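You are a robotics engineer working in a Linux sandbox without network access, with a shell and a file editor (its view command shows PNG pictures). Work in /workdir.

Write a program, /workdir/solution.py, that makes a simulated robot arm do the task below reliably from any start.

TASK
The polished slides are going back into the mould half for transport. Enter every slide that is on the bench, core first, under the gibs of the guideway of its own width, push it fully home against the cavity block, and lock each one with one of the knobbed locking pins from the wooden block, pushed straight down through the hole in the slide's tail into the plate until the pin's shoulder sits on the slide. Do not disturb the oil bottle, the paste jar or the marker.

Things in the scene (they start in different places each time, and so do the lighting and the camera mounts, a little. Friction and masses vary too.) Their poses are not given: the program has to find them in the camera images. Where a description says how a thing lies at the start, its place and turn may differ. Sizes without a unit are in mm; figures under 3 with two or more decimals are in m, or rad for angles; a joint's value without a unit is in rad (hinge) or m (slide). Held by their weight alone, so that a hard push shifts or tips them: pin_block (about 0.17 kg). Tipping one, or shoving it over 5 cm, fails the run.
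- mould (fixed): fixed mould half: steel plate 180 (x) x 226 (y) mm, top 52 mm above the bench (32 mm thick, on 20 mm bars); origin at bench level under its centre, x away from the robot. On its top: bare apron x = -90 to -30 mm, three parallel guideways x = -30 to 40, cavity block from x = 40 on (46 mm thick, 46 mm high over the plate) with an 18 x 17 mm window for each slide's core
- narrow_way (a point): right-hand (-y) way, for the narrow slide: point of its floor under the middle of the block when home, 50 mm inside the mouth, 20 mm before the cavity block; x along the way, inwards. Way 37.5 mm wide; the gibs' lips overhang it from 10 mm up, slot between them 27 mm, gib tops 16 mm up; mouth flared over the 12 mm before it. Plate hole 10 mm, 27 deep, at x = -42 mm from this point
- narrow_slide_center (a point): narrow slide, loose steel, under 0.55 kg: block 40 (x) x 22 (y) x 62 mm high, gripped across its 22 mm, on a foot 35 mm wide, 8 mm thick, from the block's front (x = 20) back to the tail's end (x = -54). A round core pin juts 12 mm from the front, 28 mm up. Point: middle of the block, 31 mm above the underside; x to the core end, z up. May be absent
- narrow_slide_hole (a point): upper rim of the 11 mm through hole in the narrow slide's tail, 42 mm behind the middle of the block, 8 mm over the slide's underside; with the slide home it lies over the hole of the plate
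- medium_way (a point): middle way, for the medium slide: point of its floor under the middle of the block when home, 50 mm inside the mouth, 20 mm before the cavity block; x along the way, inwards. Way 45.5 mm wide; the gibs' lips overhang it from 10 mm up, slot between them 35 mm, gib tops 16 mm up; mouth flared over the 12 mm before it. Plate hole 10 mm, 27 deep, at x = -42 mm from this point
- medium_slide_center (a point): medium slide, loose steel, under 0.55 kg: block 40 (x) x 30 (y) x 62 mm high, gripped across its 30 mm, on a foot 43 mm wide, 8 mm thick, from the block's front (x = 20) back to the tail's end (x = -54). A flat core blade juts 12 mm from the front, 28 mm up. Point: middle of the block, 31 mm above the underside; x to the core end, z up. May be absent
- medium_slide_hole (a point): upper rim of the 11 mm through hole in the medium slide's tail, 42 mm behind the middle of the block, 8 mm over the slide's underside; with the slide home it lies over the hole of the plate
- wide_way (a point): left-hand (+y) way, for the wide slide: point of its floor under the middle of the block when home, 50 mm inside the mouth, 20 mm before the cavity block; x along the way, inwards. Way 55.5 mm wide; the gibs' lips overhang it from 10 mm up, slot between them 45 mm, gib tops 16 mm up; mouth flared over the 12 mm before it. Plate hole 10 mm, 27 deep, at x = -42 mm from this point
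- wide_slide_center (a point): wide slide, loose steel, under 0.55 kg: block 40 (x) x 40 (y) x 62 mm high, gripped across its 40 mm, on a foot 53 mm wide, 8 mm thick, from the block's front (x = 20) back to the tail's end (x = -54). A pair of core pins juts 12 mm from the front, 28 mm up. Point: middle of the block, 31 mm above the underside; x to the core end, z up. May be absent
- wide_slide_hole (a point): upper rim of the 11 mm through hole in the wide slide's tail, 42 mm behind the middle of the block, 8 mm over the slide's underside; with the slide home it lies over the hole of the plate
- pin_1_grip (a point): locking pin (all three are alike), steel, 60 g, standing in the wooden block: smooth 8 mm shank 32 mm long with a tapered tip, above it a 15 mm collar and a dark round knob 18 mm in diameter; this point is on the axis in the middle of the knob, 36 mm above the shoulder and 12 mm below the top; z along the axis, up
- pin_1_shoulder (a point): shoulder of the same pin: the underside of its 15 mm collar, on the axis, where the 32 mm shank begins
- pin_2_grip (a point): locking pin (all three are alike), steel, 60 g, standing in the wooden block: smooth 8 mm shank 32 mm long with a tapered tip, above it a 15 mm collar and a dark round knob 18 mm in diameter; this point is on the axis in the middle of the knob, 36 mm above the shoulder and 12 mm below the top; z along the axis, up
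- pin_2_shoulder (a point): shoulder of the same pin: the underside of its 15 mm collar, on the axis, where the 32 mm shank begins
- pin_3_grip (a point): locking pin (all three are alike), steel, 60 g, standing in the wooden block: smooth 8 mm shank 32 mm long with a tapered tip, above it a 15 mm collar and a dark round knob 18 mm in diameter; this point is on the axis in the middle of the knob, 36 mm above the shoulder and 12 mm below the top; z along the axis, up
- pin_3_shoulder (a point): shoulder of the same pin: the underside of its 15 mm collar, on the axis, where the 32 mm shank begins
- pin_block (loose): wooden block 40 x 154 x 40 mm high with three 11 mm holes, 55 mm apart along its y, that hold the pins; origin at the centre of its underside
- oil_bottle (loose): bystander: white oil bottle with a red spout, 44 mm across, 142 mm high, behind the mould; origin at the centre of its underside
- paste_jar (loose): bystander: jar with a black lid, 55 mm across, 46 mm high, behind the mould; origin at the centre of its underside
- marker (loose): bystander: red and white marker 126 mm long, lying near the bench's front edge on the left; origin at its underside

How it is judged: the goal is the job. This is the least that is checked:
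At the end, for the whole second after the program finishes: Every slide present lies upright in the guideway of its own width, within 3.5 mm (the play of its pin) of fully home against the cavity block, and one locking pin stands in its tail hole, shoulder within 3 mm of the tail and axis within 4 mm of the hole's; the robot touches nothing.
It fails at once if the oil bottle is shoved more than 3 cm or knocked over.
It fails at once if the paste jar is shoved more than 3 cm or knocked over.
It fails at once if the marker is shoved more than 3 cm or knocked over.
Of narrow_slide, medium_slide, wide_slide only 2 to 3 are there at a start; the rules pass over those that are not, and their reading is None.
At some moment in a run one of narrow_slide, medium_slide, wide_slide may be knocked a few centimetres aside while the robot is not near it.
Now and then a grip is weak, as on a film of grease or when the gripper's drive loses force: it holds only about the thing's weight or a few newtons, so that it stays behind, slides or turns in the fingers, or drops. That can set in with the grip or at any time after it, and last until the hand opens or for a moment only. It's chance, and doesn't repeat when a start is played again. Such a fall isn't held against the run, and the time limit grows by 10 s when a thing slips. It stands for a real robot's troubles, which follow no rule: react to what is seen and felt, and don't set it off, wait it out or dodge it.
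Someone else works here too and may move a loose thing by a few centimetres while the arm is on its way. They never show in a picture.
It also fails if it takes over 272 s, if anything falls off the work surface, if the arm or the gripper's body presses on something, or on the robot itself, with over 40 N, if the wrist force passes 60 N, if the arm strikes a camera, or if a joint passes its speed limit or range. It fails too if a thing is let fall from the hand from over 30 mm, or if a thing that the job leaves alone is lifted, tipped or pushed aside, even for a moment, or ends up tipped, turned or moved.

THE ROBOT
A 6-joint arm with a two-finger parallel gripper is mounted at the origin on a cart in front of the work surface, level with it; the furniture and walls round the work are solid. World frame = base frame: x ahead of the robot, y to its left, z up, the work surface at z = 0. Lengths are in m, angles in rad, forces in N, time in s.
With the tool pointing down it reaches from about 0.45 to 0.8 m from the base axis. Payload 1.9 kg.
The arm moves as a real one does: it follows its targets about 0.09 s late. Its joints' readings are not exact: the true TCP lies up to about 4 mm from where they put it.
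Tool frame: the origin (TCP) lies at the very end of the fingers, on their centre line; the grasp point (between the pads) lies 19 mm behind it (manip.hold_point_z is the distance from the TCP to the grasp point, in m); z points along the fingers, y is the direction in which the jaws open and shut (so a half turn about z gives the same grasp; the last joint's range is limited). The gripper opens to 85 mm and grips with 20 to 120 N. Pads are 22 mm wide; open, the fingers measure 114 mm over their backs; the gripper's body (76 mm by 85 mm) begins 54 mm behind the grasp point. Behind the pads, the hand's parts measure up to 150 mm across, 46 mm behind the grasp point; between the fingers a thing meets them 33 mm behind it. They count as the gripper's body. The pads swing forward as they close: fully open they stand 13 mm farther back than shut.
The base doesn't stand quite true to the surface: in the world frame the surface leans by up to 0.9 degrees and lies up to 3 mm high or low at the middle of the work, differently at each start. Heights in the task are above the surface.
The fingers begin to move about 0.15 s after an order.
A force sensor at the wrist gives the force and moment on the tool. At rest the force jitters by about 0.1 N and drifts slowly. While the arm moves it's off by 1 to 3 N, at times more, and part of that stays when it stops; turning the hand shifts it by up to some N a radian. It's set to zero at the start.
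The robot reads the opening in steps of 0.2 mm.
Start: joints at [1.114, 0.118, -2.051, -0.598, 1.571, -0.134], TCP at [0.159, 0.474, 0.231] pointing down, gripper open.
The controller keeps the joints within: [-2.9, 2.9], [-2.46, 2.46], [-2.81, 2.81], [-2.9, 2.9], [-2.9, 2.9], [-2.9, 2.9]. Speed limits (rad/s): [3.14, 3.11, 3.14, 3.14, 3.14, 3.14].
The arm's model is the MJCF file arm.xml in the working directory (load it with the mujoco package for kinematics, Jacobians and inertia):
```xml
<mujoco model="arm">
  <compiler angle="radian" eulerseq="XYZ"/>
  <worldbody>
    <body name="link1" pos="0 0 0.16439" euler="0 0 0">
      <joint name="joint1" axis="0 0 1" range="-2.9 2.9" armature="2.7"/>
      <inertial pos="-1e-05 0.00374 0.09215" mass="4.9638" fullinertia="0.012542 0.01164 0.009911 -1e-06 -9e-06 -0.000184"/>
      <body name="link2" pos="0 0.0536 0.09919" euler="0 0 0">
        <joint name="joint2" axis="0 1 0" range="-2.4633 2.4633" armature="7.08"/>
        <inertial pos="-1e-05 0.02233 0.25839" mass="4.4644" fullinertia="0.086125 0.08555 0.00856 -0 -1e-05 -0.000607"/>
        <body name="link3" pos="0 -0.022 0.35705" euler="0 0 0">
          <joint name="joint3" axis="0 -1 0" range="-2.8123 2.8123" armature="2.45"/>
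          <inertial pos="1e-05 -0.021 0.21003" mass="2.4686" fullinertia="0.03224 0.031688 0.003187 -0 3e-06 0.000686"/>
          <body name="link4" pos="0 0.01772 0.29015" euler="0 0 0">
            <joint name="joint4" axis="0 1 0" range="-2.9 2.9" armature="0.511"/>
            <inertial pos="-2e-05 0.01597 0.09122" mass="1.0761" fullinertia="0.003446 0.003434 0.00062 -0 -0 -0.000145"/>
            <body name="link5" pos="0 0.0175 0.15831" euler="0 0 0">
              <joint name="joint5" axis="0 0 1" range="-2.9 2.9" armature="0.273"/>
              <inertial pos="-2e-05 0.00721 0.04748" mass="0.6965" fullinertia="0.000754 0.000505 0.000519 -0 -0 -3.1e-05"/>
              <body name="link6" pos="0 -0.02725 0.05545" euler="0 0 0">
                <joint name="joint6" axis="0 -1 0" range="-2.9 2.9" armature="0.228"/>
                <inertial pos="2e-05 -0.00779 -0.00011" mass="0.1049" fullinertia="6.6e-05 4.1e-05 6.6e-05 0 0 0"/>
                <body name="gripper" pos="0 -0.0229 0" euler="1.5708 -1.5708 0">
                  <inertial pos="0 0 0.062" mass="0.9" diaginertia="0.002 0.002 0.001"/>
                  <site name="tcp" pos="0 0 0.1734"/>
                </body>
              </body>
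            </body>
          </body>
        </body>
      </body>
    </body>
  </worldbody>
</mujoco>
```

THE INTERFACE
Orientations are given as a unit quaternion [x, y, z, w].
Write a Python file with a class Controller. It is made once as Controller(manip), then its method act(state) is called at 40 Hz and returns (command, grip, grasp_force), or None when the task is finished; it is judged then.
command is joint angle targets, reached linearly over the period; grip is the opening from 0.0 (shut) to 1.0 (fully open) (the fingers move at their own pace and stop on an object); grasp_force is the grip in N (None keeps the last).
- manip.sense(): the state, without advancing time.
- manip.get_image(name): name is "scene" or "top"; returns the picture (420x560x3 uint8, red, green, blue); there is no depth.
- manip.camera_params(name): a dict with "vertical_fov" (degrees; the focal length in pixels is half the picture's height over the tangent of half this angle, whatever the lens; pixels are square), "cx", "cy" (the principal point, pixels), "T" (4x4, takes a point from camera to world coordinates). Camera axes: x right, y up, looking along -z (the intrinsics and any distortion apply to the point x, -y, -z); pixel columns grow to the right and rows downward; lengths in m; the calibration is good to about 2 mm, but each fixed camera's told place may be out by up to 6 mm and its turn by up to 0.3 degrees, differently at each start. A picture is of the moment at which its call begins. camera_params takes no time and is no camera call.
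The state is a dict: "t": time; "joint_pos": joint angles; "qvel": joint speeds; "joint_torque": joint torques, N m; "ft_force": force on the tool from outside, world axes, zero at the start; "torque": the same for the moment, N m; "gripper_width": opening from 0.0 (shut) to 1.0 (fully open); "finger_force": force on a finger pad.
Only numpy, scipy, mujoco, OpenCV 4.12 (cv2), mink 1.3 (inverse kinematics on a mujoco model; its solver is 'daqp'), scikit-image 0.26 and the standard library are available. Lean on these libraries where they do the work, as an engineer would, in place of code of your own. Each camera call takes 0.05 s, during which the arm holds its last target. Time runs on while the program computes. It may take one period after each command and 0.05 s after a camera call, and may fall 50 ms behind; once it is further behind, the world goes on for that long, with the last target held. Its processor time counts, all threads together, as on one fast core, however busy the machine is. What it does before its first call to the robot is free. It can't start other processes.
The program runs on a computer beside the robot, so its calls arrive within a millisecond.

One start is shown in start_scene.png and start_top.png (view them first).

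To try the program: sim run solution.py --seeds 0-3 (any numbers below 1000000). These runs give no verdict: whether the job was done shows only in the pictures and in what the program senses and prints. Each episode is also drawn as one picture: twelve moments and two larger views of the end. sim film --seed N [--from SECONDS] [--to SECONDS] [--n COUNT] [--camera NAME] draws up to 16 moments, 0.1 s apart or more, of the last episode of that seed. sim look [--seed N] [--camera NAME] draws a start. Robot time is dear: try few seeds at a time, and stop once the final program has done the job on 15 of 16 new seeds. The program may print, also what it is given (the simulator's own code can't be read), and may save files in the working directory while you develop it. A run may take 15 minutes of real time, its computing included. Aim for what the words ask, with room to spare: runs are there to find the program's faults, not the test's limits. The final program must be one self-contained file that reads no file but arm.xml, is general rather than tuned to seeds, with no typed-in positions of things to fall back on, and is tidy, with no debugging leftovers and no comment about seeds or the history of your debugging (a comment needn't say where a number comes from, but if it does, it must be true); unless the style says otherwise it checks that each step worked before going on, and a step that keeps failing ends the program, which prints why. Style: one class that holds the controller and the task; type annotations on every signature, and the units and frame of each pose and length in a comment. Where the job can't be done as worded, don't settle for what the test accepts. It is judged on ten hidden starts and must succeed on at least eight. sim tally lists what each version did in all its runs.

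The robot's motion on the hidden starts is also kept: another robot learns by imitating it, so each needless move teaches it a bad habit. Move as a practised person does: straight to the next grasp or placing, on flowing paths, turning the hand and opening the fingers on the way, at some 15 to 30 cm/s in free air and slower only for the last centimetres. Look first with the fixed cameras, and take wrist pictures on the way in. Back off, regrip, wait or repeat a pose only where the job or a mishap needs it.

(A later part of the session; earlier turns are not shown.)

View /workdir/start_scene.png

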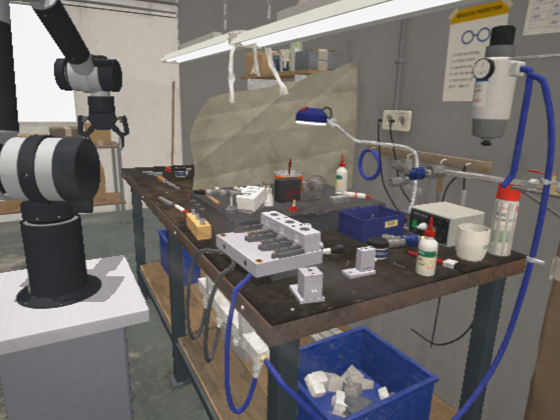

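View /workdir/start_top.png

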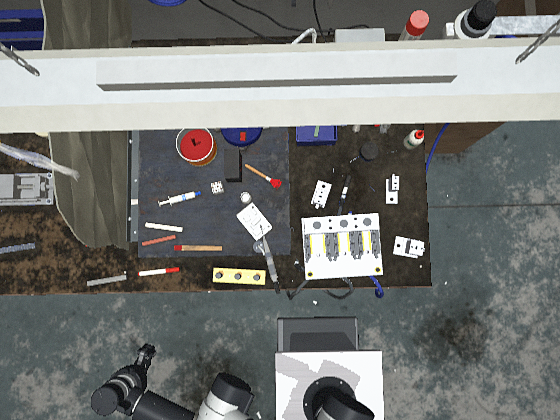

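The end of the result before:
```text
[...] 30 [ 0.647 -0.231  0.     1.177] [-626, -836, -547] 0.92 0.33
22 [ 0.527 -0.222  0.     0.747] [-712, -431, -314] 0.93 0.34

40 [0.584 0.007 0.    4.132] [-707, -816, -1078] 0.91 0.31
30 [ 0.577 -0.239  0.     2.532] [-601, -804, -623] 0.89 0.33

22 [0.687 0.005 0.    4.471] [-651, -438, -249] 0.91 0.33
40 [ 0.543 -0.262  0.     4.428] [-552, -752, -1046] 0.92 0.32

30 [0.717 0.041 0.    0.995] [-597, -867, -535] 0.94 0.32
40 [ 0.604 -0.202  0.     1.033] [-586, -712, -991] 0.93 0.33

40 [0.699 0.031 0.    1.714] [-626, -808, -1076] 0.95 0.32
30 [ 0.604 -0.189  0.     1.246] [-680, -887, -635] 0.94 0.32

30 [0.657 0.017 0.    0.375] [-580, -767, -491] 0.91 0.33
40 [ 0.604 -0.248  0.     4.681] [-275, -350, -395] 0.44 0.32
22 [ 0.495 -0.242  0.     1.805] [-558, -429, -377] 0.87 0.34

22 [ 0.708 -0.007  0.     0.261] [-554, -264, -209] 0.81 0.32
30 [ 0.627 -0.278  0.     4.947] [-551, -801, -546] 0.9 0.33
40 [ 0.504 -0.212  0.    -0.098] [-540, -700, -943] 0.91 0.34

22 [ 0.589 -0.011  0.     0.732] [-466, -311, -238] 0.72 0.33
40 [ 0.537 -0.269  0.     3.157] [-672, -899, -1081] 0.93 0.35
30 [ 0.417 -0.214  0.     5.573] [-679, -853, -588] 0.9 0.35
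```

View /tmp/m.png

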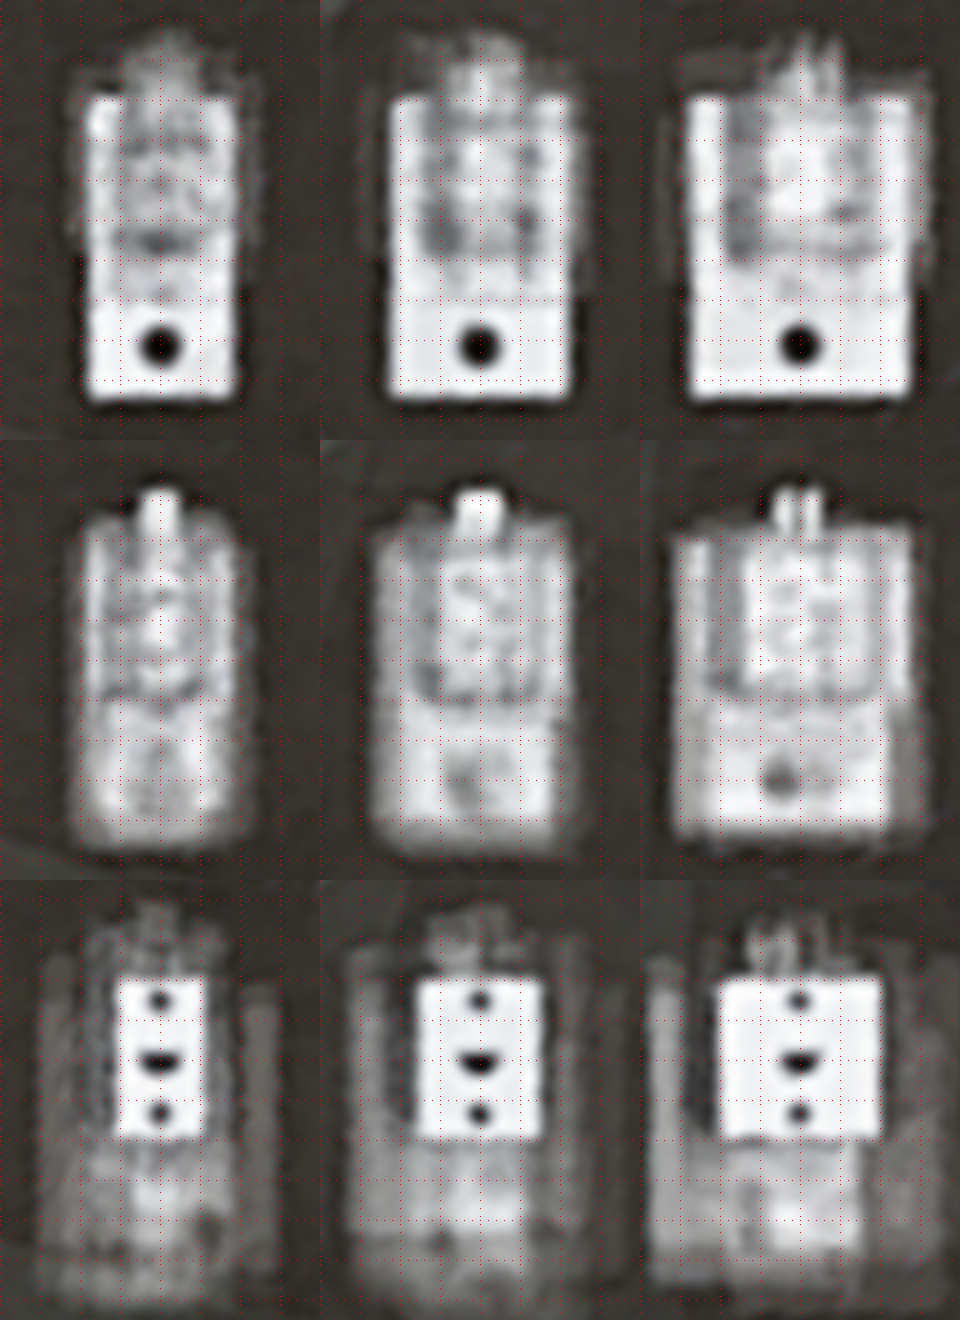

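```bash
cd /workdir; cat > dev/head.py <<'E'
"""Put the slides back into the mould half and lock each one with a pin.

Units: m, rad, N and s, except the outlines of the shapes, which are drawn in mm.
Frames: "seen" is the world frame as the top camera tells it; "arm" is the world frame as the
joint readings tell it.  They differ by some mm, which is learnt from the contacts.
A pose is [x, y, z, yaw]: a thing's origin on its underside, or the TCP with the fingers down.
"""
from collections.abc import Generator, Iterable, Sequence
from typing import Any

import cv2
import mujoco
import numpy as np
from scipy.spatial.transform import Rotation

Array = np.ndarray
Command = tuple[Array, float, float]        # joint targets (rad), opening (0..1), grip (N)
Steps = Generator[Command, None, Any]       # a piece of the task, one command per period
Part = tuple[int, list[Array]]              # a tone and its quadrilaterals (mm, own frame)
Shape = tuple[Array, Array, Array]          # quads (m, own frame), part-by-quad table, tones
View = tuple[str, Array, Array, Array]      # camera, picture, background, usable pixels

DT = 0.025                                  # s, control period
BRIGHT, SHADED, DARK = range(3)             # tones of a shape's faces

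# Slides (slide frame) and mould (mould frame), m.
WIDTH = {"narrow": 0.022, "medium": 0.030, "wide": 0.040}       # of the block
WAY_Y = {"narrow": -0.0735, "medium": -0.0060, "wide": 0.0705}  # measured in top pictures
SLIDE_TOP, TAIL_TOP, HOLE_X = 0.062, 0.008, -0.042
PLATE_TOP, GIB_TOP, CAVITY_TOP = 0.052, 0.068, 0.098
ENTRY_X, HOME_X = -0.067, 0.020             # middle of the block before the flare, and home
# Pins (pin block frame), m.
PIN_Y, BLOCK_TOP, SHANK, KNOB = (0.055, 0.0, -0.055), 0.040, 0.032, 0.018
CLUTTER_TOP = 0.135                         # m over the bench: the tools beside the pin block
# Hand, m.
STROKE = 0.085
SLIDE_GRIP_X, SLIDE_GRIP_Z = -0.003, 0.027  # TCP in the slide frame
PIN_GRIP_Z = 0.020                          # TCP over the pin's shoulder
WRIST_LIMIT = 2.86                          # rad, used range of the last joint
SPEED, ACCEL, TURN_SPEED = 0.30, 0.9, 1.9   # m/s, m/s^2, rad/s in free air


class Controller:
E
cat > dev/vision.py <<'E'
    # ------------------------------------------------------------------ shapes

    @staticmethod
    def _box(x0: float, x1: float, y0: float, y1: float) -> Array:
        """Outline of a rectangle, mm."""
        return np.array([(x0, y0), (x1, y0), (x1, y1), (x0, y1)], float)

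    @staticmethod
    def _disc(x: float, y: float, diameter: float, corners: int = 4) -> Array:
        """Outline of a polygon with the area of a circle, mm."""
        step = 2 * np.pi / corners
        angle = step * (np.arange(corners) + 0.5)
        radius = diameter / 2 * np.sqrt(step / np.sin(step))
        return np.c_[x + radius * np.cos(angle), y + radius * np.sin(angle)]

    @staticmethod
    def _prism(outline: Array, z0: float, z1: float, tone: int = BRIGHT) -> list[Part]:
        """Lid and walls over a convex outline from z0 to z1 (mm); only the lid if z0 == z1."""
        n = len(outline)
        parts = [(tone, [np.c_[outline[[i, i + 1, n - 2 - i, n - 1 - i]], np.full(4, z1)]
                         for i in range(n // 2 - 1)])]
        if z1 > z0:
            parts += [(max(tone, SHADED), [np.array([[*a, z0], [*b, z0], [*b, z1], [*a, z1]])])
                      for a, b in zip(outline, np.roll(outline, -1, axis=0))]
        return parts

    @staticmethod
    def _shape(parts: list[Part]) -> Shape:
        """Pack parts, listed from the foremost to the hindmost, for drawing."""
        quads = 1e-3 * np.array([quad for _, group in parts for quad in group])
        table = np.repeat(np.eye(len(parts), dtype=np.float32), [len(g) for _, g in parts], axis=1)
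        return quads, table, np.array([tone for tone, _ in parts])

    def _slide_shape(self, name: str) -> Shape:
        half = 500 * WIDTH[name]
        parts: list[Part] = []
        for mark in (self._disc(14, 0, 5), self._disc(-14, 0, 5), self._box(-3.5, 1.5, -4, 4)):
            parts += self._prism(mark, 62, 62, DARK)
        parts += self._prism(self._box(-20, 20, -half, half), 8, 62)
        parts += self._prism(self._box(20, 32, -5, 5), 31, 31)
        parts += self._prism(self._disc(-42, 0, 11), 8, 8, DARK)
        parts += self._prism(self._box(-54, 20, -half - 6.5, half + 6.5), 0, 8)
        return self._shape(parts)

    def _mould_shape(self) -> Shape:
        parts: list[Part] = []
        for y in WAY_Y.values():
            parts += self._prism(self._disc(63, 1e3 * y, 24, 6), 98, 98, DARK)
        parts += self._prism(self._box(40, 86, -108, 108), 52, 98)
        slots = [1e3 * (WAY_Y[n] + side * (WIDTH[n] + 0.005) / 2) for n in WAY_Y for side in (-1, 1)]
        for y0, y1 in np.reshape([-109, *slots, 109], (-1, 2)):
            parts += self._prism(self._box(-31, 40, y0, y1), 52, 68, DARK)
        for y0, y1 in np.reshape(slots, (-1, 2)):       # brass wear strips
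            parts += self._prism(self._box(-17, 40, y0 - 5, y0 + 6), 52, 52, DARK)
            parts += self._prism(self._box(-17, 40, y1 - 6, y1 + 5), 52, 52, DARK)
        for y in (-99, 99):                             # guide bushes
            parts += self._prism(self._disc(-76, y, 18), 52, 52, DARK)
        parts += self._prism(self._box(-90, 90, -113, 113), 20, 52)
        return self._shape(parts)

    def _pin_parts(self, y: float, z: float) -> list[Part]:
        """An upright pin with its shoulder at (0, y, z), mm."""
        walls = self._prism(self._disc(0, y, 18, 6), z + 24, z + 48, DARK)
        walls += self._prism(self._disc(0, y, 14), z, z + 24, DARK)[1:]
        return [(DARK, [quad for _, group in walls for quad in group])]

    def _block_shape(self, pins: Iterable[float]) -> Shape:
        """The wooden block with pins at the given y (m, block frame)."""
        parts = [part for y in pins for part in self._pin_parts(1e3 * y, 40)]
        return self._shape(parts + self._prism(self._box(-20, 20, -77, 77), 0, 40))

    # ------------------------------------------------------------------ seeing

    @staticmethod
    def _place(pose: Array, points: Array | Sequence[float]) -> Array:
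        """Points (m) from the frame of a pose to the frame that the pose is given in."""
        c, s = np.cos(pose[3]), np.sin(pose[3])
        return np.asarray(points) @ np.array([[c, s, 0], [-s, c, 0], [0, 0, 1]]) + pose[:3]

    def _project(self, camera: str, points: Array) -> Array:
        """Pixel column and row of points (m, seen frame)."""
        to_world, focal, centre = self.cameras[camera]
        local = (points - to_world[:3, 3]) @ to_world[:3, :3]
        return centre + focal * local[..., :2] / local[..., 2:] * (-1, 1)

    def _window(self, camera: str, shape: Shape, pose: Array, pad: int) -> Array:
        """Columns and rows (2 x h x w) of the pixels round a shape."""
        corners = self._project(camera, self._place(pose, shape[0])).reshape(-1, 2)
        low, high = corners.min(0).astype(int) - pad, corners.max(0).astype(int) + pad + 2
        return np.mgrid[low[1]:high[1], low[0]:high[0]][::-1]

    def _draw(self, camera: str, shape: Shape, pose: Array, pixels: Array) -> Array:
        """Share of each pixel (2 x n) that each part of the shape covers (parts x n)."""
        corners = self._project(camera, self._place(pose, shape[0]))
        edges = np.roll(corners, -1, axis=1) - corners
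        facing = edges[:, 0, 0] * edges[:, 1, 1] < edges[:, 0, 1] * edges[:, 1, 0]
        corners, edges = corners[facing], edges[facing]
        normals = edges[..., ::-1] * (1, -1) / np.linalg.norm(edges, axis=-1, keepdims=True)
        depth = normals.astype(np.float32) @ pixels.astype(np.float32)
        depth += (0.5 - (normals * corners).sum(-1, keepdims=True)).astype(np.float32)
        np.clip(depth, 0, 1, out=depth)
        cover = (depth[:, :2] + depth[:, 2:] - 1).clip(0).prod(axis=1)
        free = np.ones(pixels.shape[1], np.float32)
        for layer in cover:
            np.minimum(layer, free, out=layer)
            free -= layer
        return shape[1][:, facing] @ cover

    def _silhouette(self, camera: str, shape: Shape, pose: Array, pad: int) -> Array:
        """Mask of the pixels that a shape covers, grown by pad pixels."""
        mask = np.zeros((420, 560), np.uint8)
        for quad in self._project(camera, self._place(pose, shape[0])):
            cv2.fillConvexPoly(mask, quad.round().astype(np.int32), 1)
        return cv2.dilate(mask, np.ones((2 * pad + 1,) * 2)).astype(bool)

    @staticmethod
    def _steel(picture: Array) -> Array:
        """Bright where a picture shows steel, dark where it is dark or coloured; 0..1."""
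        red, green, blue = cv2.split(picture)
        return cv2.min(cv2.min(red, green), blue).astype(np.float32) / 255

    @staticmethod
    def _wood(picture: Array) -> Array:
        """Bright where a picture shows wood, in light or in shade; 0..1."""
        red, green, blue = cv2.split(picture)
        return np.minimum(cv2.subtract(cv2.min(red, cv2.add(green, 40)), blue), 60) / np.float32(66)

    def _search(self, views: Sequence[View], shape: Shape, near: Array, radius: float,
                yaws: Iterable[float]) -> tuple[Array, float]:
        """Best pose (seen frame) on a grid within radius (m) of near, and its evidence."""
        ticks = np.arange(-radius, radius + 1e-4, 0.003)
        grid = near[:3] + np.stack(np.broadcast_arrays(ticks[:, None], ticks, 0.0), axis=-1)
        layers = []
        for camera, image, background, usable in views:
            shifts = self._project(camera, grid) - self._project(camera, near[:3])
            size = np.linalg.norm(shape[0], axis=-1).max() / 0.0018
            pad = int(np.abs(shifts).max() + size) + 4
            corner = self._project(camera, near[:3]).astype(int) - pad
            crop = [cv2.warpAffine(a.astype(np.float32), np.c_[np.eye(2), -corner], (2 * pad,) * 2)
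                    for a in (image, background, usable)]
            ranges = [(0.7 * crop[1] - 0.05, crop[1] + 0.08), (0.65, 1.0), (0.3, 0.8), (0.0, 0.45)]
            cost = [np.clip(np.maximum(lo - crop[0], crop[0] - hi) / 0.15, 0, 1) for lo, hi in ranges]
            gain = np.dstack([(cost[0] - c) * crop[2] for c in cost[1:]])
            layers.append((camera, gain, shifts - corner))
        best = near, -np.inf
        tones = np.float32(shape[2] == np.arange(3)[:, None])
        for yaw in yaws:
            pose, total = np.r_[near[:3], yaw], 0.0
            for camera, gain, shifts in layers:
                window = self._window(camera, shape, pose, 0)
                template = tones @ self._draw(camera, shape, pose, window.reshape(2, -1))
                match = cv2.matchTemplate(gain, template.T.reshape(*window.shape[1:], 3).copy(),
                                          cv2.TM_CCORR)
                total = total + cv2.remap(match, np.float32(shifts + window[:, 0, 0]), None,
                                          cv2.INTER_LINEAR)
            if total.max() > best[1]:
                best = np.r_[grid.reshape(-1, 3)[total.argmax()], yaw], float(total.max())
        return best

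    def _fit(self, views: Sequence[View], shape: Shape, pose: Array, rounds: int = 5,
             axes: Sequence[int] = (0, 1, 3)) -> tuple[Array, float, float]:
        """Refine the given axes of a pose (seen frame) by drawing the shape over the background.

        Each part's brightness is free within its tone.  Returns the pose, the evidence (about
        the number of pixels explained) and the share of what differs from the background
        round there that is explained.
        """
        steps = np.diag([4e-4, 4e-4, 4e-4, 0.008])[list(axes)]
        low, high = np.array([(0.55, 1.0), (0.2, 0.95), (0.0, 0.5)])[shape[2]].T
        data = []
        for camera, image, background, usable in views:
            pixels = self._window(camera, shape, pose, 4).reshape(2, -1)
            pixels = pixels[:, (pixels >= 0).all(0) & (pixels.T < image.shape[::-1]).all(1)]
            pixels = pixels[:, usable[pixels[1], pixels[0]]]
            behind = background[pixels[1], pixels[0]]
            data.append((camera, pixels, behind, image[pixels[1], pixels[0]] - behind,
                         np.ones(len(behind), np.float32)))
        for remaining in range(rounds, -1, -1):
            normal, slope = 0.01 * np.eye(len(steps)), np.zeros(len(steps))
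            before = after = 1e-6
            for camera, pixels, behind, change, weight in data:
                cover = self._draw(camera, shape, pose, pixels)
                gram = (cover * weight) @ cover.T + 0.05 * np.eye(len(cover))
                shade = np.linalg.solve(gram, (cover * weight) @ (change + cover.sum(0) * behind)
                                        + 0.025 * (low + high)).clip(low, high)
                paint = np.float32(shade[:, None] - behind)
                error = change - (paint * cover).sum(0)
                weight[:] = 1 / (1 + (error / 0.2) ** 2)
                before += float((change ** 2 / (change ** 2 + 0.04)).sum())
                after += float((1 - weight).sum())
                if remaining:
                    rates = np.array([(paint * (self._draw(camera, shape, pose + step, pixels)
                                                - cover)).sum(0) for step in steps])
                    normal += (rates * weight) @ rates.T
                    slope += (rates * weight) @ error
            pose = pose + np.linalg.solve(normal, slope).clip(-8, 8) @ steps
        return pose, before - after, 1 - after / before

    def _blobs(self, mask: Array, least: int, most: int, height: float) -> list[Array]:
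        """Poses (seen frame, yaw 0, on the bench) under the blobs of least..most pixels in a mask
        of the top picture, taken to lie at the given height (m); largest first."""
        closed = cv2.morphologyEx(mask.astype(np.uint8), cv2.MORPH_CLOSE, np.ones((3, 3)))
        _, _, stats, centres = cv2.connectedComponentsWithStats(closed)
        to_world, focal, centre = self.cameras["top"]
        poses = []
        for k in 1 + np.argsort(-stats[1:, cv2.CC_STAT_AREA]):
            if least <= stats[k, cv2.CC_STAT_AREA] <= most:
                ray = to_world[:3, :3] @ np.r_[(centres[k] - centre) / focal * (1, -1), -1]
                point = to_world[:3, 3] + ray * (height - to_world[2, 3]) / ray[2]
                poses.append(np.r_[point[:2], 0.0, 0.0])
        return poses

    def _reach_mask(self) -> Array:
        """Pixels of the top picture that show bench within the arm's reach."""
        angle = np.linspace(-0.9, 0.9, 20)
        arc = np.c_[np.cos(angle), np.sin(angle), 0 * angle]
        outline = self._project("top", np.r_[0.30 * arc, 0.83 * arc[::-1]])
        return cv2.fillPoly(np.zeros((420, 560), np.uint8), [outline.astype(np.int32)], 1) > 0

    def _find_slides(self, view: View, names: Sequence[str]) -> dict[str, Array]:
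        """Poses (seen frame) of those of the named slides that stand on the bench."""
        _, image, background, usable = view
        found = []
        for near in self._blobs((image - background > 0.25) & usable & self.reach, 120, 1100, 0.03):
            start, evidence = self._search([view], self.shapes["medium"], near, 0.03,
                                           np.arange(0, 2 * np.pi, np.pi / 8))
            if evidence > 120:
                start = self._fit([view], self.shapes["medium"], start, 3)[0]
                fits = [(*self._fit([view], self.shapes[n], start, 4), n) for n in WIDTH]
                found.append(fits[int(np.argmax([fit[1] for fit in fits]))])
        self.dbg = found
        slides: dict[str, Array] = {}
        for k in np.argsort([-fit[2] for fit in found]):
            pose, _, share, name = found[k]
            if share > 0.55 and name in names:
                slides.setdefault(name, pose)
        return slides

    def _survey(self) -> None:
        """Find the mould, the slides and the pin block, and keep the bench without the slides."""
        pictures = {camera: self.manip.get_image(camera) for camera in self.cameras}
        image, everywhere = self._steel(pictures["top"]), np.ones((420, 560), bool)
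        view = ("top", image, np.minimum(image, 0.25), everywhere)
        shape = self.shapes["mould"]
        near = self._blobs((image > 0.5) & self.reach, 1500, 9000, PLATE_TOP)[0]
        start = self._search([view], shape, near, 0.06, np.arange(-0.4, 0.41, 0.08))[0]
        self.mould, _, share = self._fit([view], shape, start, 5)
        self.dbgm = share
        clear = ~self._silhouette("top", shape, self.mould, 1)
        self.slides = self._find_slides((*view[:3], clear), list(WIDTH))

        wood = self._wood(pictures["top"])
        view = ("top", wood, np.minimum(wood, 0.2), everywhere)
        shape = self._block_shape(PIN_Y)
        near = self._blobs((wood > 0.7) & self.reach, 350, 1100, BLOCK_TOP)[0]
        start = self._search([view], shape, near, 0.03, np.arange(-0.5, 0.51, 0.1))[0]
        self.block, _, share = self._fit([view], shape, start, 5)
        self.dbgb = share

E
cat > dev/t1.py <<'E'
import sys,time; sys.path.insert(0,'/workdir/dev')
from common import *
src=open('/workdir/dev/head.py').read()+open('/workdir/dev/vision.py').read()
exec(src)
class Fake:
    def __init__(s,d): s.d=d
    def get_image(s,n): return s.d[n][0]
    def camera_params(s,n): return s.d[n+'_p']
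ims=[]
for d in load():
    c=Controller(); c.manip=Fake(d); c.cameras={}
    for n in('top','scene'):
        p=d[n+'_p']; c.cameras[n]=(p['T'],210/np.tan(np.radians(p['vertical_fov'])/2),np.array([p['cx'],p['cy']]))
    c.shapes={n:c._slide_shape(n) for n in WIDTH}; c.shapes['mould']=c._mould_shape(); c.reach=c._reach_mask()
    t=time.process_time(); c._survey(); print('t',round(time.process_time()-t,2),c.mould.round(4),round(c.dbgm,2),c.block.round(3),round(c.dbgb,2))
    for f in c.dbg: print('    ',f[0].round(3),round(f[1]),round(f[2],2),f[3])
    im=c._steel(d['scene'][0]); v=('scene',im,np.minimum(im,.3),np.ones((420,560),bool))
    q,_,sh=c._fit([v],c.shapes['mould'],c.mould,8,(0,2)); print('   scene',((q-c.mould)*1e3).round(1),sh)
    o=cv2.resize(d['scene'][0],None,fx=3,fy=3,interpolation=cv2.INTER_CUBIC)
    for quad in c._project('scene',c._place(q,c.shapes['mould'][0][-5:])): cv2.polylines(o,[(quad*3+1).round().astype(np.int32)],True,(255,0,0))
    ims.append(o[570:930,570:1110])
cv2.imwrite('/tmp/m.png',np.vstack([np.hstack(ims[i:i+3]) for i in (0,3,6,9)])[:,:,::-1])
E
export OMP_NUM_THREADS=1 OPENBLAS_NUM_THREADS=1; python dev/t1.py
```

View /tmp/m.png

```text
t 0.49 [ 0.5995 -0.0557  0.     -0.1391] 0.86 [0.394 0.297 0.    0.071] 0.77
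     [0.394 0.309 0.    1.608] 200 0.55 medium
     [ 0.482 -0.269  0.     3.428] 296 0.77 medium
     [ 0.588 -0.241  0.     1.904] 190 0.76 narrow
     [ 0.495 -0.633  0.     2.354] 295 0.42 wide
   scene [-0.2  0.   4.6  0. ] 0.6783690867802389
t 0.4 [0.5071 0.0018 0.     0.1327] 0.78 [0.374 0.294 0.    0.006] 0.81
     [ 0.465 -0.196  0.     3.858] 317 0.82 wide
     [ 0.596 -0.201  0.     5.144] 211 0.69 medium
     [0.684 0.046 0.    5.891] 157 0.66 narrow
   scene [ 9.1  0.  -1.4  0. ] 0.6564723824327139
t 0.33 [ 0.4935 -0.0277  0.     -0.11  ] 0.81 [0.39  0.252 0.    0.084] 0.75
     [ 0.399 -0.197  0.     1.704] 222 0.62 wide
     [ 0.504 -0.228  0.     3.989] 197 0.76 narrow
     [0.657 0.009 0.    3.23 ] 205 0.75 medium
   scene [-3.9  0.  -1.5  0. ] 0.5605126438286037
t 0.4 [ 0.4197 -0.0342  0.      0.0244] 0.85 [ 0.385  0.245  0.    -0.005] 0.81
     [0.385 0.258 0.    1.568] 218 0.57 medium
     [ 0.474 -0.227  0.     0.259] 293 0.74 wide
     [0.649 0.032 0.    1.267] 263 0.82 medium
     [ 0.683 -0.187  0.     0.416] 203 0.8 narrow
   scene [-3.1  0.  -2.8  0. ] 0.4736953887785943
t 0.49 [ 0.5218 -0.0171  0.     -0.1228] 0.85 [ 0.374  0.299  0.    -0.101] 0.72
     [0.551 0.228 0.    0.798] 393 0.51 wide
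     [0.373 0.315 0.    1.507] 248 0.56 medium
     [0.704 0.031 0.    0.855] 342 0.85 wide
     [ 0.647 -0.231  0.     1.173] 247 0.81 medium
     [ 0.527 -0.222  0.     0.75 ] 204 0.79 narrow
   scene [1.8 0.  4.5 0. ] 0.6683008364930093
t 0.43 [ 0.4306 -0.1343  0.     -0.0236] 0.82 [ 0.391  0.276  0.    -0.007] 0.78
     [0.555 0.219 0.    0.779] 370 0.48 wide
     [0.39  0.293 0.    1.553] 243 0.57 medium
     [0.585 0.005 0.    4.22 ] 300 0.75 wide
     [ 0.577 -0.239  0.     2.532] 248 0.81 medium
   scene [-1.1  0.   6.   0. ] 0.6911914821247921
t 0.38 [ 0.5204 -0.0103  0.     -0.065 ] 0.84 [ 0.383  0.272  0.    -0.11 ] 0.75
     [0.55  0.222 0.    0.776] 378 0.5 wide
     [0.383 0.293 0.    1.495] 226 0.56 medium
     [ 0.543 -0.263  0.     4.417] 301 0.73 wide
   scene [ 1.2  0.  -3.4  0. ] 0.6218244120141356
t 0.45 [ 0.5169 -0.0081  0.     -0.0743] 0.83 [0.387 0.294 0.    0.091] 0.76
     [0.553 0.22  0.    0.794] 393 0.5 wide
     [0.386 0.311 0.    1.624] 238 0.58 medium
     [ 0.604 -0.202  0.     1.053] 280 0.75 wide
     [0.717 0.042 0.    0.999] 264 0.83 medium
     [ 0.504 -0.633  0.     2.366] 291 0.35 wide
   scene [-3.4  0.  -1.5  0. ] 0.5662147111623426
t 0.43 [ 0.5026 -0.0072  0.      0.0812] 0.83 [0.392 0.281 0.    0.012] 0.77
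     [0.552 0.218 0.    0.794] 381 0.5 wide
     [0.391 0.292 0.    1.594] 225 0.55 medium
     [0.698 0.031 0.    1.703] 316 0.81 wide
     [ 0.605 -0.188  0.     1.241] 258 0.82 medium
   scene [2.3 0.  0.8 0. ] 0.6931670117249362
t 0.43 [ 0.4689 -0.043   0.     -0.0972] 0.86 [0.389 0.264 0.    0.09 ] 0.76
     [0.387 0.283 0.    1.626] 217 0.59 medium
     [ 0.61  -0.272  0.     4.692] 266 0.65 wide
     [0.658 0.017 0.    0.375] 231 0.78 medium
     [ 0.495 -0.242  0.     1.847] 162 0.65 narrow
   scene [3.  0.  5.6 0. ] 0.7492867063763281
t 0.46 [ 0.5333 -0.0291  0.      0.0787] 0.82 [0.394 0.267 0.    0.   ] 0.8
     [0.567 0.229 0.    0.807] 370 0.49 wide
     [0.394 0.28  0.    1.555] 201 0.59 medium
     [ 0.505 -0.212  0.    -0.088] 265 0.68 wide
     [ 0.627 -0.278  0.     4.976] 231 0.66 medium
   scene [-7.7  0.   4.3  0. ] 0.6057074404644243
t 0.45 [ 0.4141 -0.0215  0.     -0.1299] 0.71 [ 0.375  0.296  0.    -0.097] 0.78
     [0.532 0.214 0.    3.887] 307 0.4 wide
     [0.376 0.305 0.    1.502] 177 0.49 medium
     [ 0.536 -0.269  0.     3.161] 336 0.81 wide
     [ 0.417 -0.214  0.     5.566] 253 0.73 medium
   scene [ 2.5  0.  -4.8  0. ] 0.6888031089674742
```

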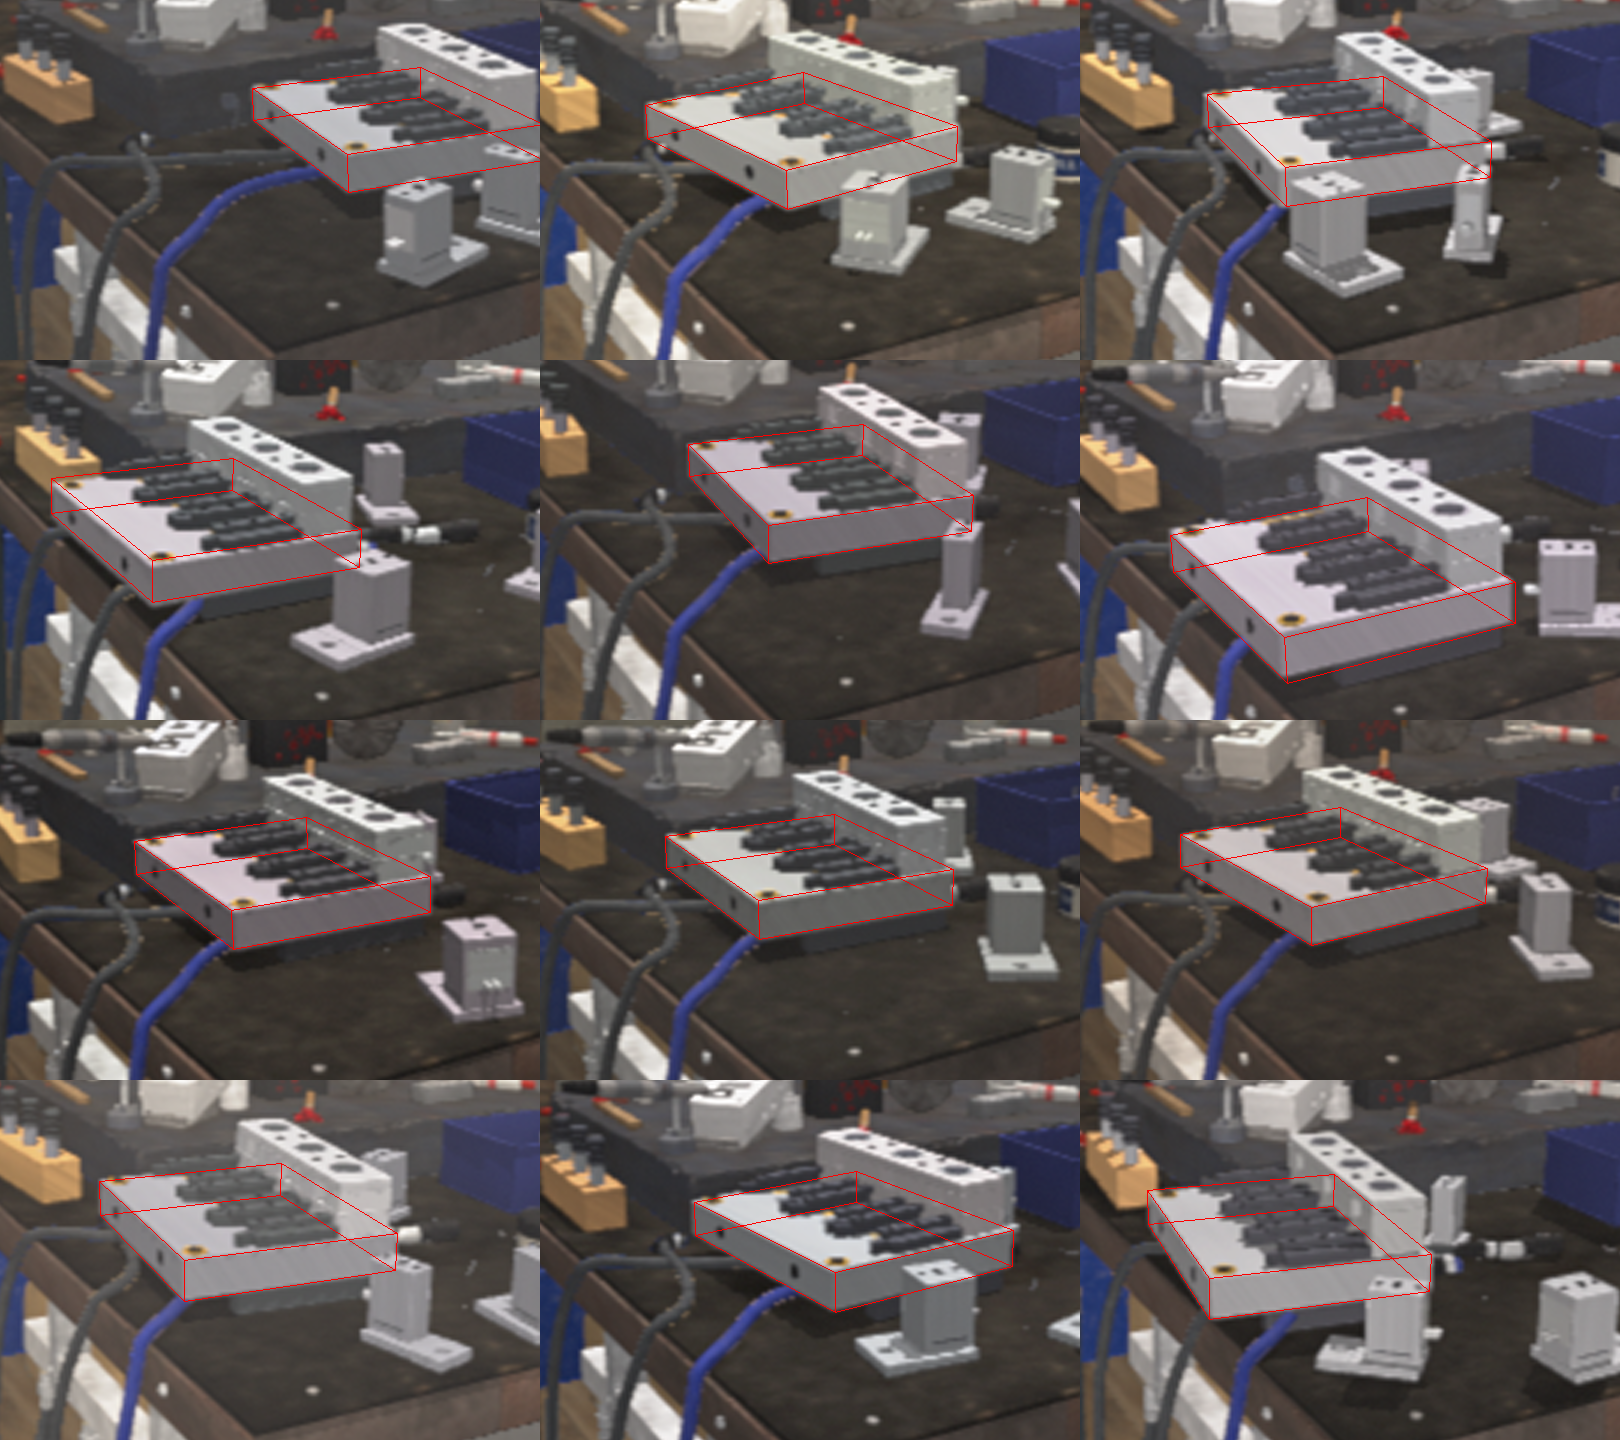

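```bash
cd /workdir; python - <<'E'
s=open('dev/vision.py').read()
s=s.replace("normals = edges[..., ::-1] * (1, -1) / np.linalg.norm(edges, axis=-1, keepdims=True)","normals = edges[..., ::-1] * (1, -1) / (BLUR * np.linalg.norm(edges, axis=-1, keepdims=True))")
s=s.replace("return cv2.min(cv2.min(red, green), blue).astype(np.float32) / 255","return cv2.GaussianBlur(cv2.min(cv2.min(red, green), blue) / np.float32(255), (3, 3), 0.55)")
s=s.replace("return np.minimum(cv2.subtract(cv2.min(red, cv2.add(green, 40)), blue), 60) / np.float32(66)","""warmth = np.minimum(cv2.subtract(cv2.min(red, cv2.add(green, 40)), blue), 60)
        return cv2.GaussianBlur(warmth / np.float32(66), (3, 3), 0.55)""")
a=s.index("            start, evidence = self._search([view], self.shapes[\"medium\"]"); b=s.index("        self.dbg = found")
s=s[:a]+'''            if near[1] > .16: continue
            fits = []
            for name in WIDTH:
                start, evidence = self._search([view], self.shapes[name], near, 0.024,
                                               np.arange(0, 2 * np.pi, np.pi / 10))
                if evidence > 60:
                    fits.append((*self._fit([view], self.shapes[name], start, 7), name, evidence))
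                    fits[-1]+=(((self._fit([view], self.shapes[name], fits[-1][0], 15)[0]-fits[-1][0])*1e3).round(1),)
            if fits:
                found.append(fits[int(np.argmax([fit[1] for fit in fits]))]+([round(f[1]) for f in fits],))
'''+s[b:]
s=s.replace("pose, _, share, name = found[k]","pose, _, share, name = found[k][:4]")
s=s.replace("np.linspace(-0.9, 0.9, 20)","np.linspace(-0.75, 0.9, 20)")
open('dev/vision.py','w').write(s)
s=open('dev/head.py').read()
s=s.replace("BRIGHT, SHADED","BLUR = 1.7                                  # pixels, width of an edge in the pictures\nBRIGHT, SHADED")
open('dev/head.py','w').write(s)
E
sed -i 's/round(f\[2\],2),f\[3\])/round(f[2],2),f[3:])/' dev/t1.py
export OMP_NUM_THREADS=1 OPENBLAS_NUM_THREADS=1; python dev/t1.py
```

```text
t 0.54 [ 0.5993 -0.0555  0.     -0.1384] 0.89 [0.394 0.297 0.    0.057] 0.78
     [ 0.481 -0.269  0.     3.426] 329 0.85 ('medium', 346.3609924316406, array([ 0. , -0. ,  0. , -0.2]), [257, 329, 196])
     [ 0.588 -0.241  0.     1.896] 219 0.84 ('narrow', 230.25465393066406, array([0. , 0. , 0. , 0.1]), [219, 144, 66])
   scene [-0.4  0.   4.9  0. ] 0.6961223081776453
t 0.57 [0.5068 0.0018 0.     0.1286] 0.82 [0.374 0.294 0.    0.004] 0.82
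     [ 0.465 -0.196  0.     3.854] 341 0.87 ('wide', 323.699462890625, array([ 0. , -0. ,  0. ,  0.3]), [209, 249, 341])
     [ 0.595 -0.201  0.     5.138] 245 0.78 ('medium', 228.18515014648438, array([-0. ,  0. ,  0. ,  0.1]), [169, 245, 127])
     [0.683 0.046 0.    5.893] 176 0.72 ('narrow', 171.2172088623047, array([ 0. , -0. ,  0. , -0.5]), [176, 83])
   scene [10.8  0.  -1.9  0. ] 0.6796845184022449
t 0.57 [ 0.493  -0.0275  0.     -0.1144] 0.86 [0.39  0.251 0.    0.073] 0.77
     [ 0.399 -0.197  0.     1.749] 269 0.74 ('wide', 279.9984436035156, array([-0.,  0.,  0., -7.]), [169, 211, 269])
     [0.657 0.01  0.    3.227] 225 0.82 ('medium', 219.98013305664062, array([-0. , -0.1,  0. ,  1.1]), [174, 225, 128])
     [ 0.504 -0.227  0.     4.003] 222 0.85 ('narrow', 207.073486328125, array([-0. , -0. ,  0. , -0.1]), [222, 119, -2])
   scene [-6.4  0.  -1.6  0. ] 0.6218405147725603
t 0.55 [ 0.4197 -0.034   0.      0.0263] 0.87 [0.385 0.245 0.    0.01 ] 0.81
     [ 0.474 -0.228  0.     0.206] 360 0.88 ('wide', 339.9434814453125, array([ 0. , -0. ,  0. , -0.5]), [185, 267, 360])
     [0.649 0.032 0.    1.27 ] 288 0.88 ('medium', 293.9461975097656, array([ 0., -0.,  0.,  0.]), [207, 288, 150])
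     [ 0.683 -0.187  0.     0.419] 232 0.87 ('narrow', 192.33258056640625, array([0., 0., 0., 0.]), [232, 120, 9])
   scene [-4.2  0.  -5.3  0. ] 0.646166125463948
t 0.57 [ 0.5219 -0.0171  0.     -0.1179] 0.88 [ 0.373  0.3    0.    -0.104] 0.75
     [0.704 0.031 0.    0.856] 373 0.9 ('wide', 340.49542236328125, array([-0. ,  0. ,  0. , -0.4]), [209, 252, 373])
     [ 0.647 -0.231  0.     1.168] 274 0.87 ('medium', 259.4902038574219, array([-0. ,  0. ,  0. , -0.2]), [186, 274, 143])
     [ 0.527 -0.222  0.     0.742] 235 0.88 ('narrow', 187.58116149902344, array([-0. ,  0. ,  0. ,  0.2]), [235, 122, -5])
   scene [1.9 0.  4.4 0. ] 0.6938833389058727
t 0.51 [ 0.4305 -0.1343  0.     -0.0268] 0.86 [ 0.391  0.276  0.    -0.021] 0.8
     [0.584 0.006 0.    4.158] 367 0.9 ('wide', 361.93426513671875, array([-0. , -0. ,  0. ,  0.2]), [231, 257, 367])
     [ 0.577 -0.239  0.     2.544] 279 0.87 ('medium', 277.5058898925781, array([0. , 0. , 0. , 0.1]), [196, 279, 163])
   scene [-2.8  0.   8.2  0. ] 0.7792369736286565
t 0.42 [ 0.5203 -0.0103  0.     -0.0643] 0.87 [ 0.383  0.273  0.    -0.114] 0.77
     [ 0.543 -0.263  0.     4.428] 321 0.78 ('wide', 344.78436279296875, array([ 0. , -0. ,  0. ,  0.1]), [162, 222, 321])
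     [0.687 0.005 0.    4.472] 201 0.78 ('narrow', 192.44107055664062, array([0. , 0. , 0. , 0.1]), [201, 106, -1])
   scene [ 1.4  0.  -3.7  0. ] 0.6589979347476619
t 0.52 [ 0.5169 -0.0079  0.     -0.0743] 0.86 [0.387 0.294 0.    0.083] 0.77
     [ 0.604 -0.202  0.     1.023] 335 0.89 ('wide', 322.8861389160156, array([0. , 0. , 0. , 0.2]), [169, 228, 335])
     [0.717 0.042 0.    0.986] 292 0.91 ('medium', 279.7308349609375, array([-0., -0.,  0., -0.]), [193, 292, 143])
   scene [-3.5  0.  -1.9  0. ] 0.6045226578965053
t 0.52 [ 0.5023 -0.0071  0.      0.0815] 0.87 [0.391 0.281 0.    0.022] 0.78
     [0.698 0.031 0.    1.716] 344 0.87 ('wide', 311.6105041503906, array([ 0. , -0. ,  0. ,  2.8]), [166, 238, 344])
     [ 0.605 -0.188  0.     1.238] 286 0.88 ('medium', 285.8678283691406, array([ 0. , -0. ,  0. ,  0.1]), [199, 286, 169])
   scene [2.9 0.  0.7 0. ] 0.7104378078137359
t 0.55 [ 0.4686 -0.0429  0.     -0.0992] 0.89 [0.388 0.265 0.    0.084] 0.77
     [ 0.61  -0.272  0.     4.689] 317 0.76 ('wide', 328.7115478515625, array([-0. , -0. ,  0. , -0.2]), [168, 215, 317])
     [0.658 0.017 0.    0.375] 257 0.84 ('medium', 244.75778198242188, array([-0. ,  0. ,  0. ,  0.5]), [193, 257, 147])
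     [ 0.495 -0.242  0.     1.831] 186 0.74 ('narrow', 196.7941436767578, array([ 0. ,  0. ,  0. , -1.6]), [186, 120, 42])
   scene [3.7 0.  6.  0. ] 0.7689192452316984
t 0.56 [ 0.5333 -0.029   0.      0.078 ] 0.85 [ 0.394  0.267  0.    -0.015] 0.8
     [ 0.505 -0.212  0.    -0.105] 302 0.77 ('wide', 303.9617004394531, array([ 0. ,  0. ,  0. , -0.2]), [159, 213, 302])
     [ 0.627 -0.278  0.     4.959] 261 0.74 ('medium', 240.70144653320312, array([-0. ,  0. ,  0. , -1.1]), [190, 261, 144])
     [ 0.709 -0.007  0.     0.262] 170 0.72 ('narrow', 179.5991668701172, array([ 0. , -0. ,  0. , -0.5]), [170, 61])
   scene [-9.6  0.   5.2  0. ] 0.6464282651642177
t 0.58 [ 0.4138 -0.0215  0.     -0.1288] 0.74 [ 0.375  0.296  0.    -0.089] 0.8
     [ 0.536 -0.27   0.     3.162] 363 0.86 ('wide', 388.9693298339844, array([ 0. ,  0. ,  0. , -0.4]), [219, 286, 363])
     [ 0.417 -0.214  0.     5.566] 271 0.77 ('medium', 296.8348693847656, array([ 0. ,  0. ,  0. , -0.6]), [216, 271, 140])
     [ 0.589 -0.012  0.     0.725] 141 0.53 ('narrow', 141.37969970703125, array([ 0. , -0. ,  0. ,  1.7]), [141, 59])
   scene [ 2.9  0.  -5.2  0. ] 0.7067556740157532
```

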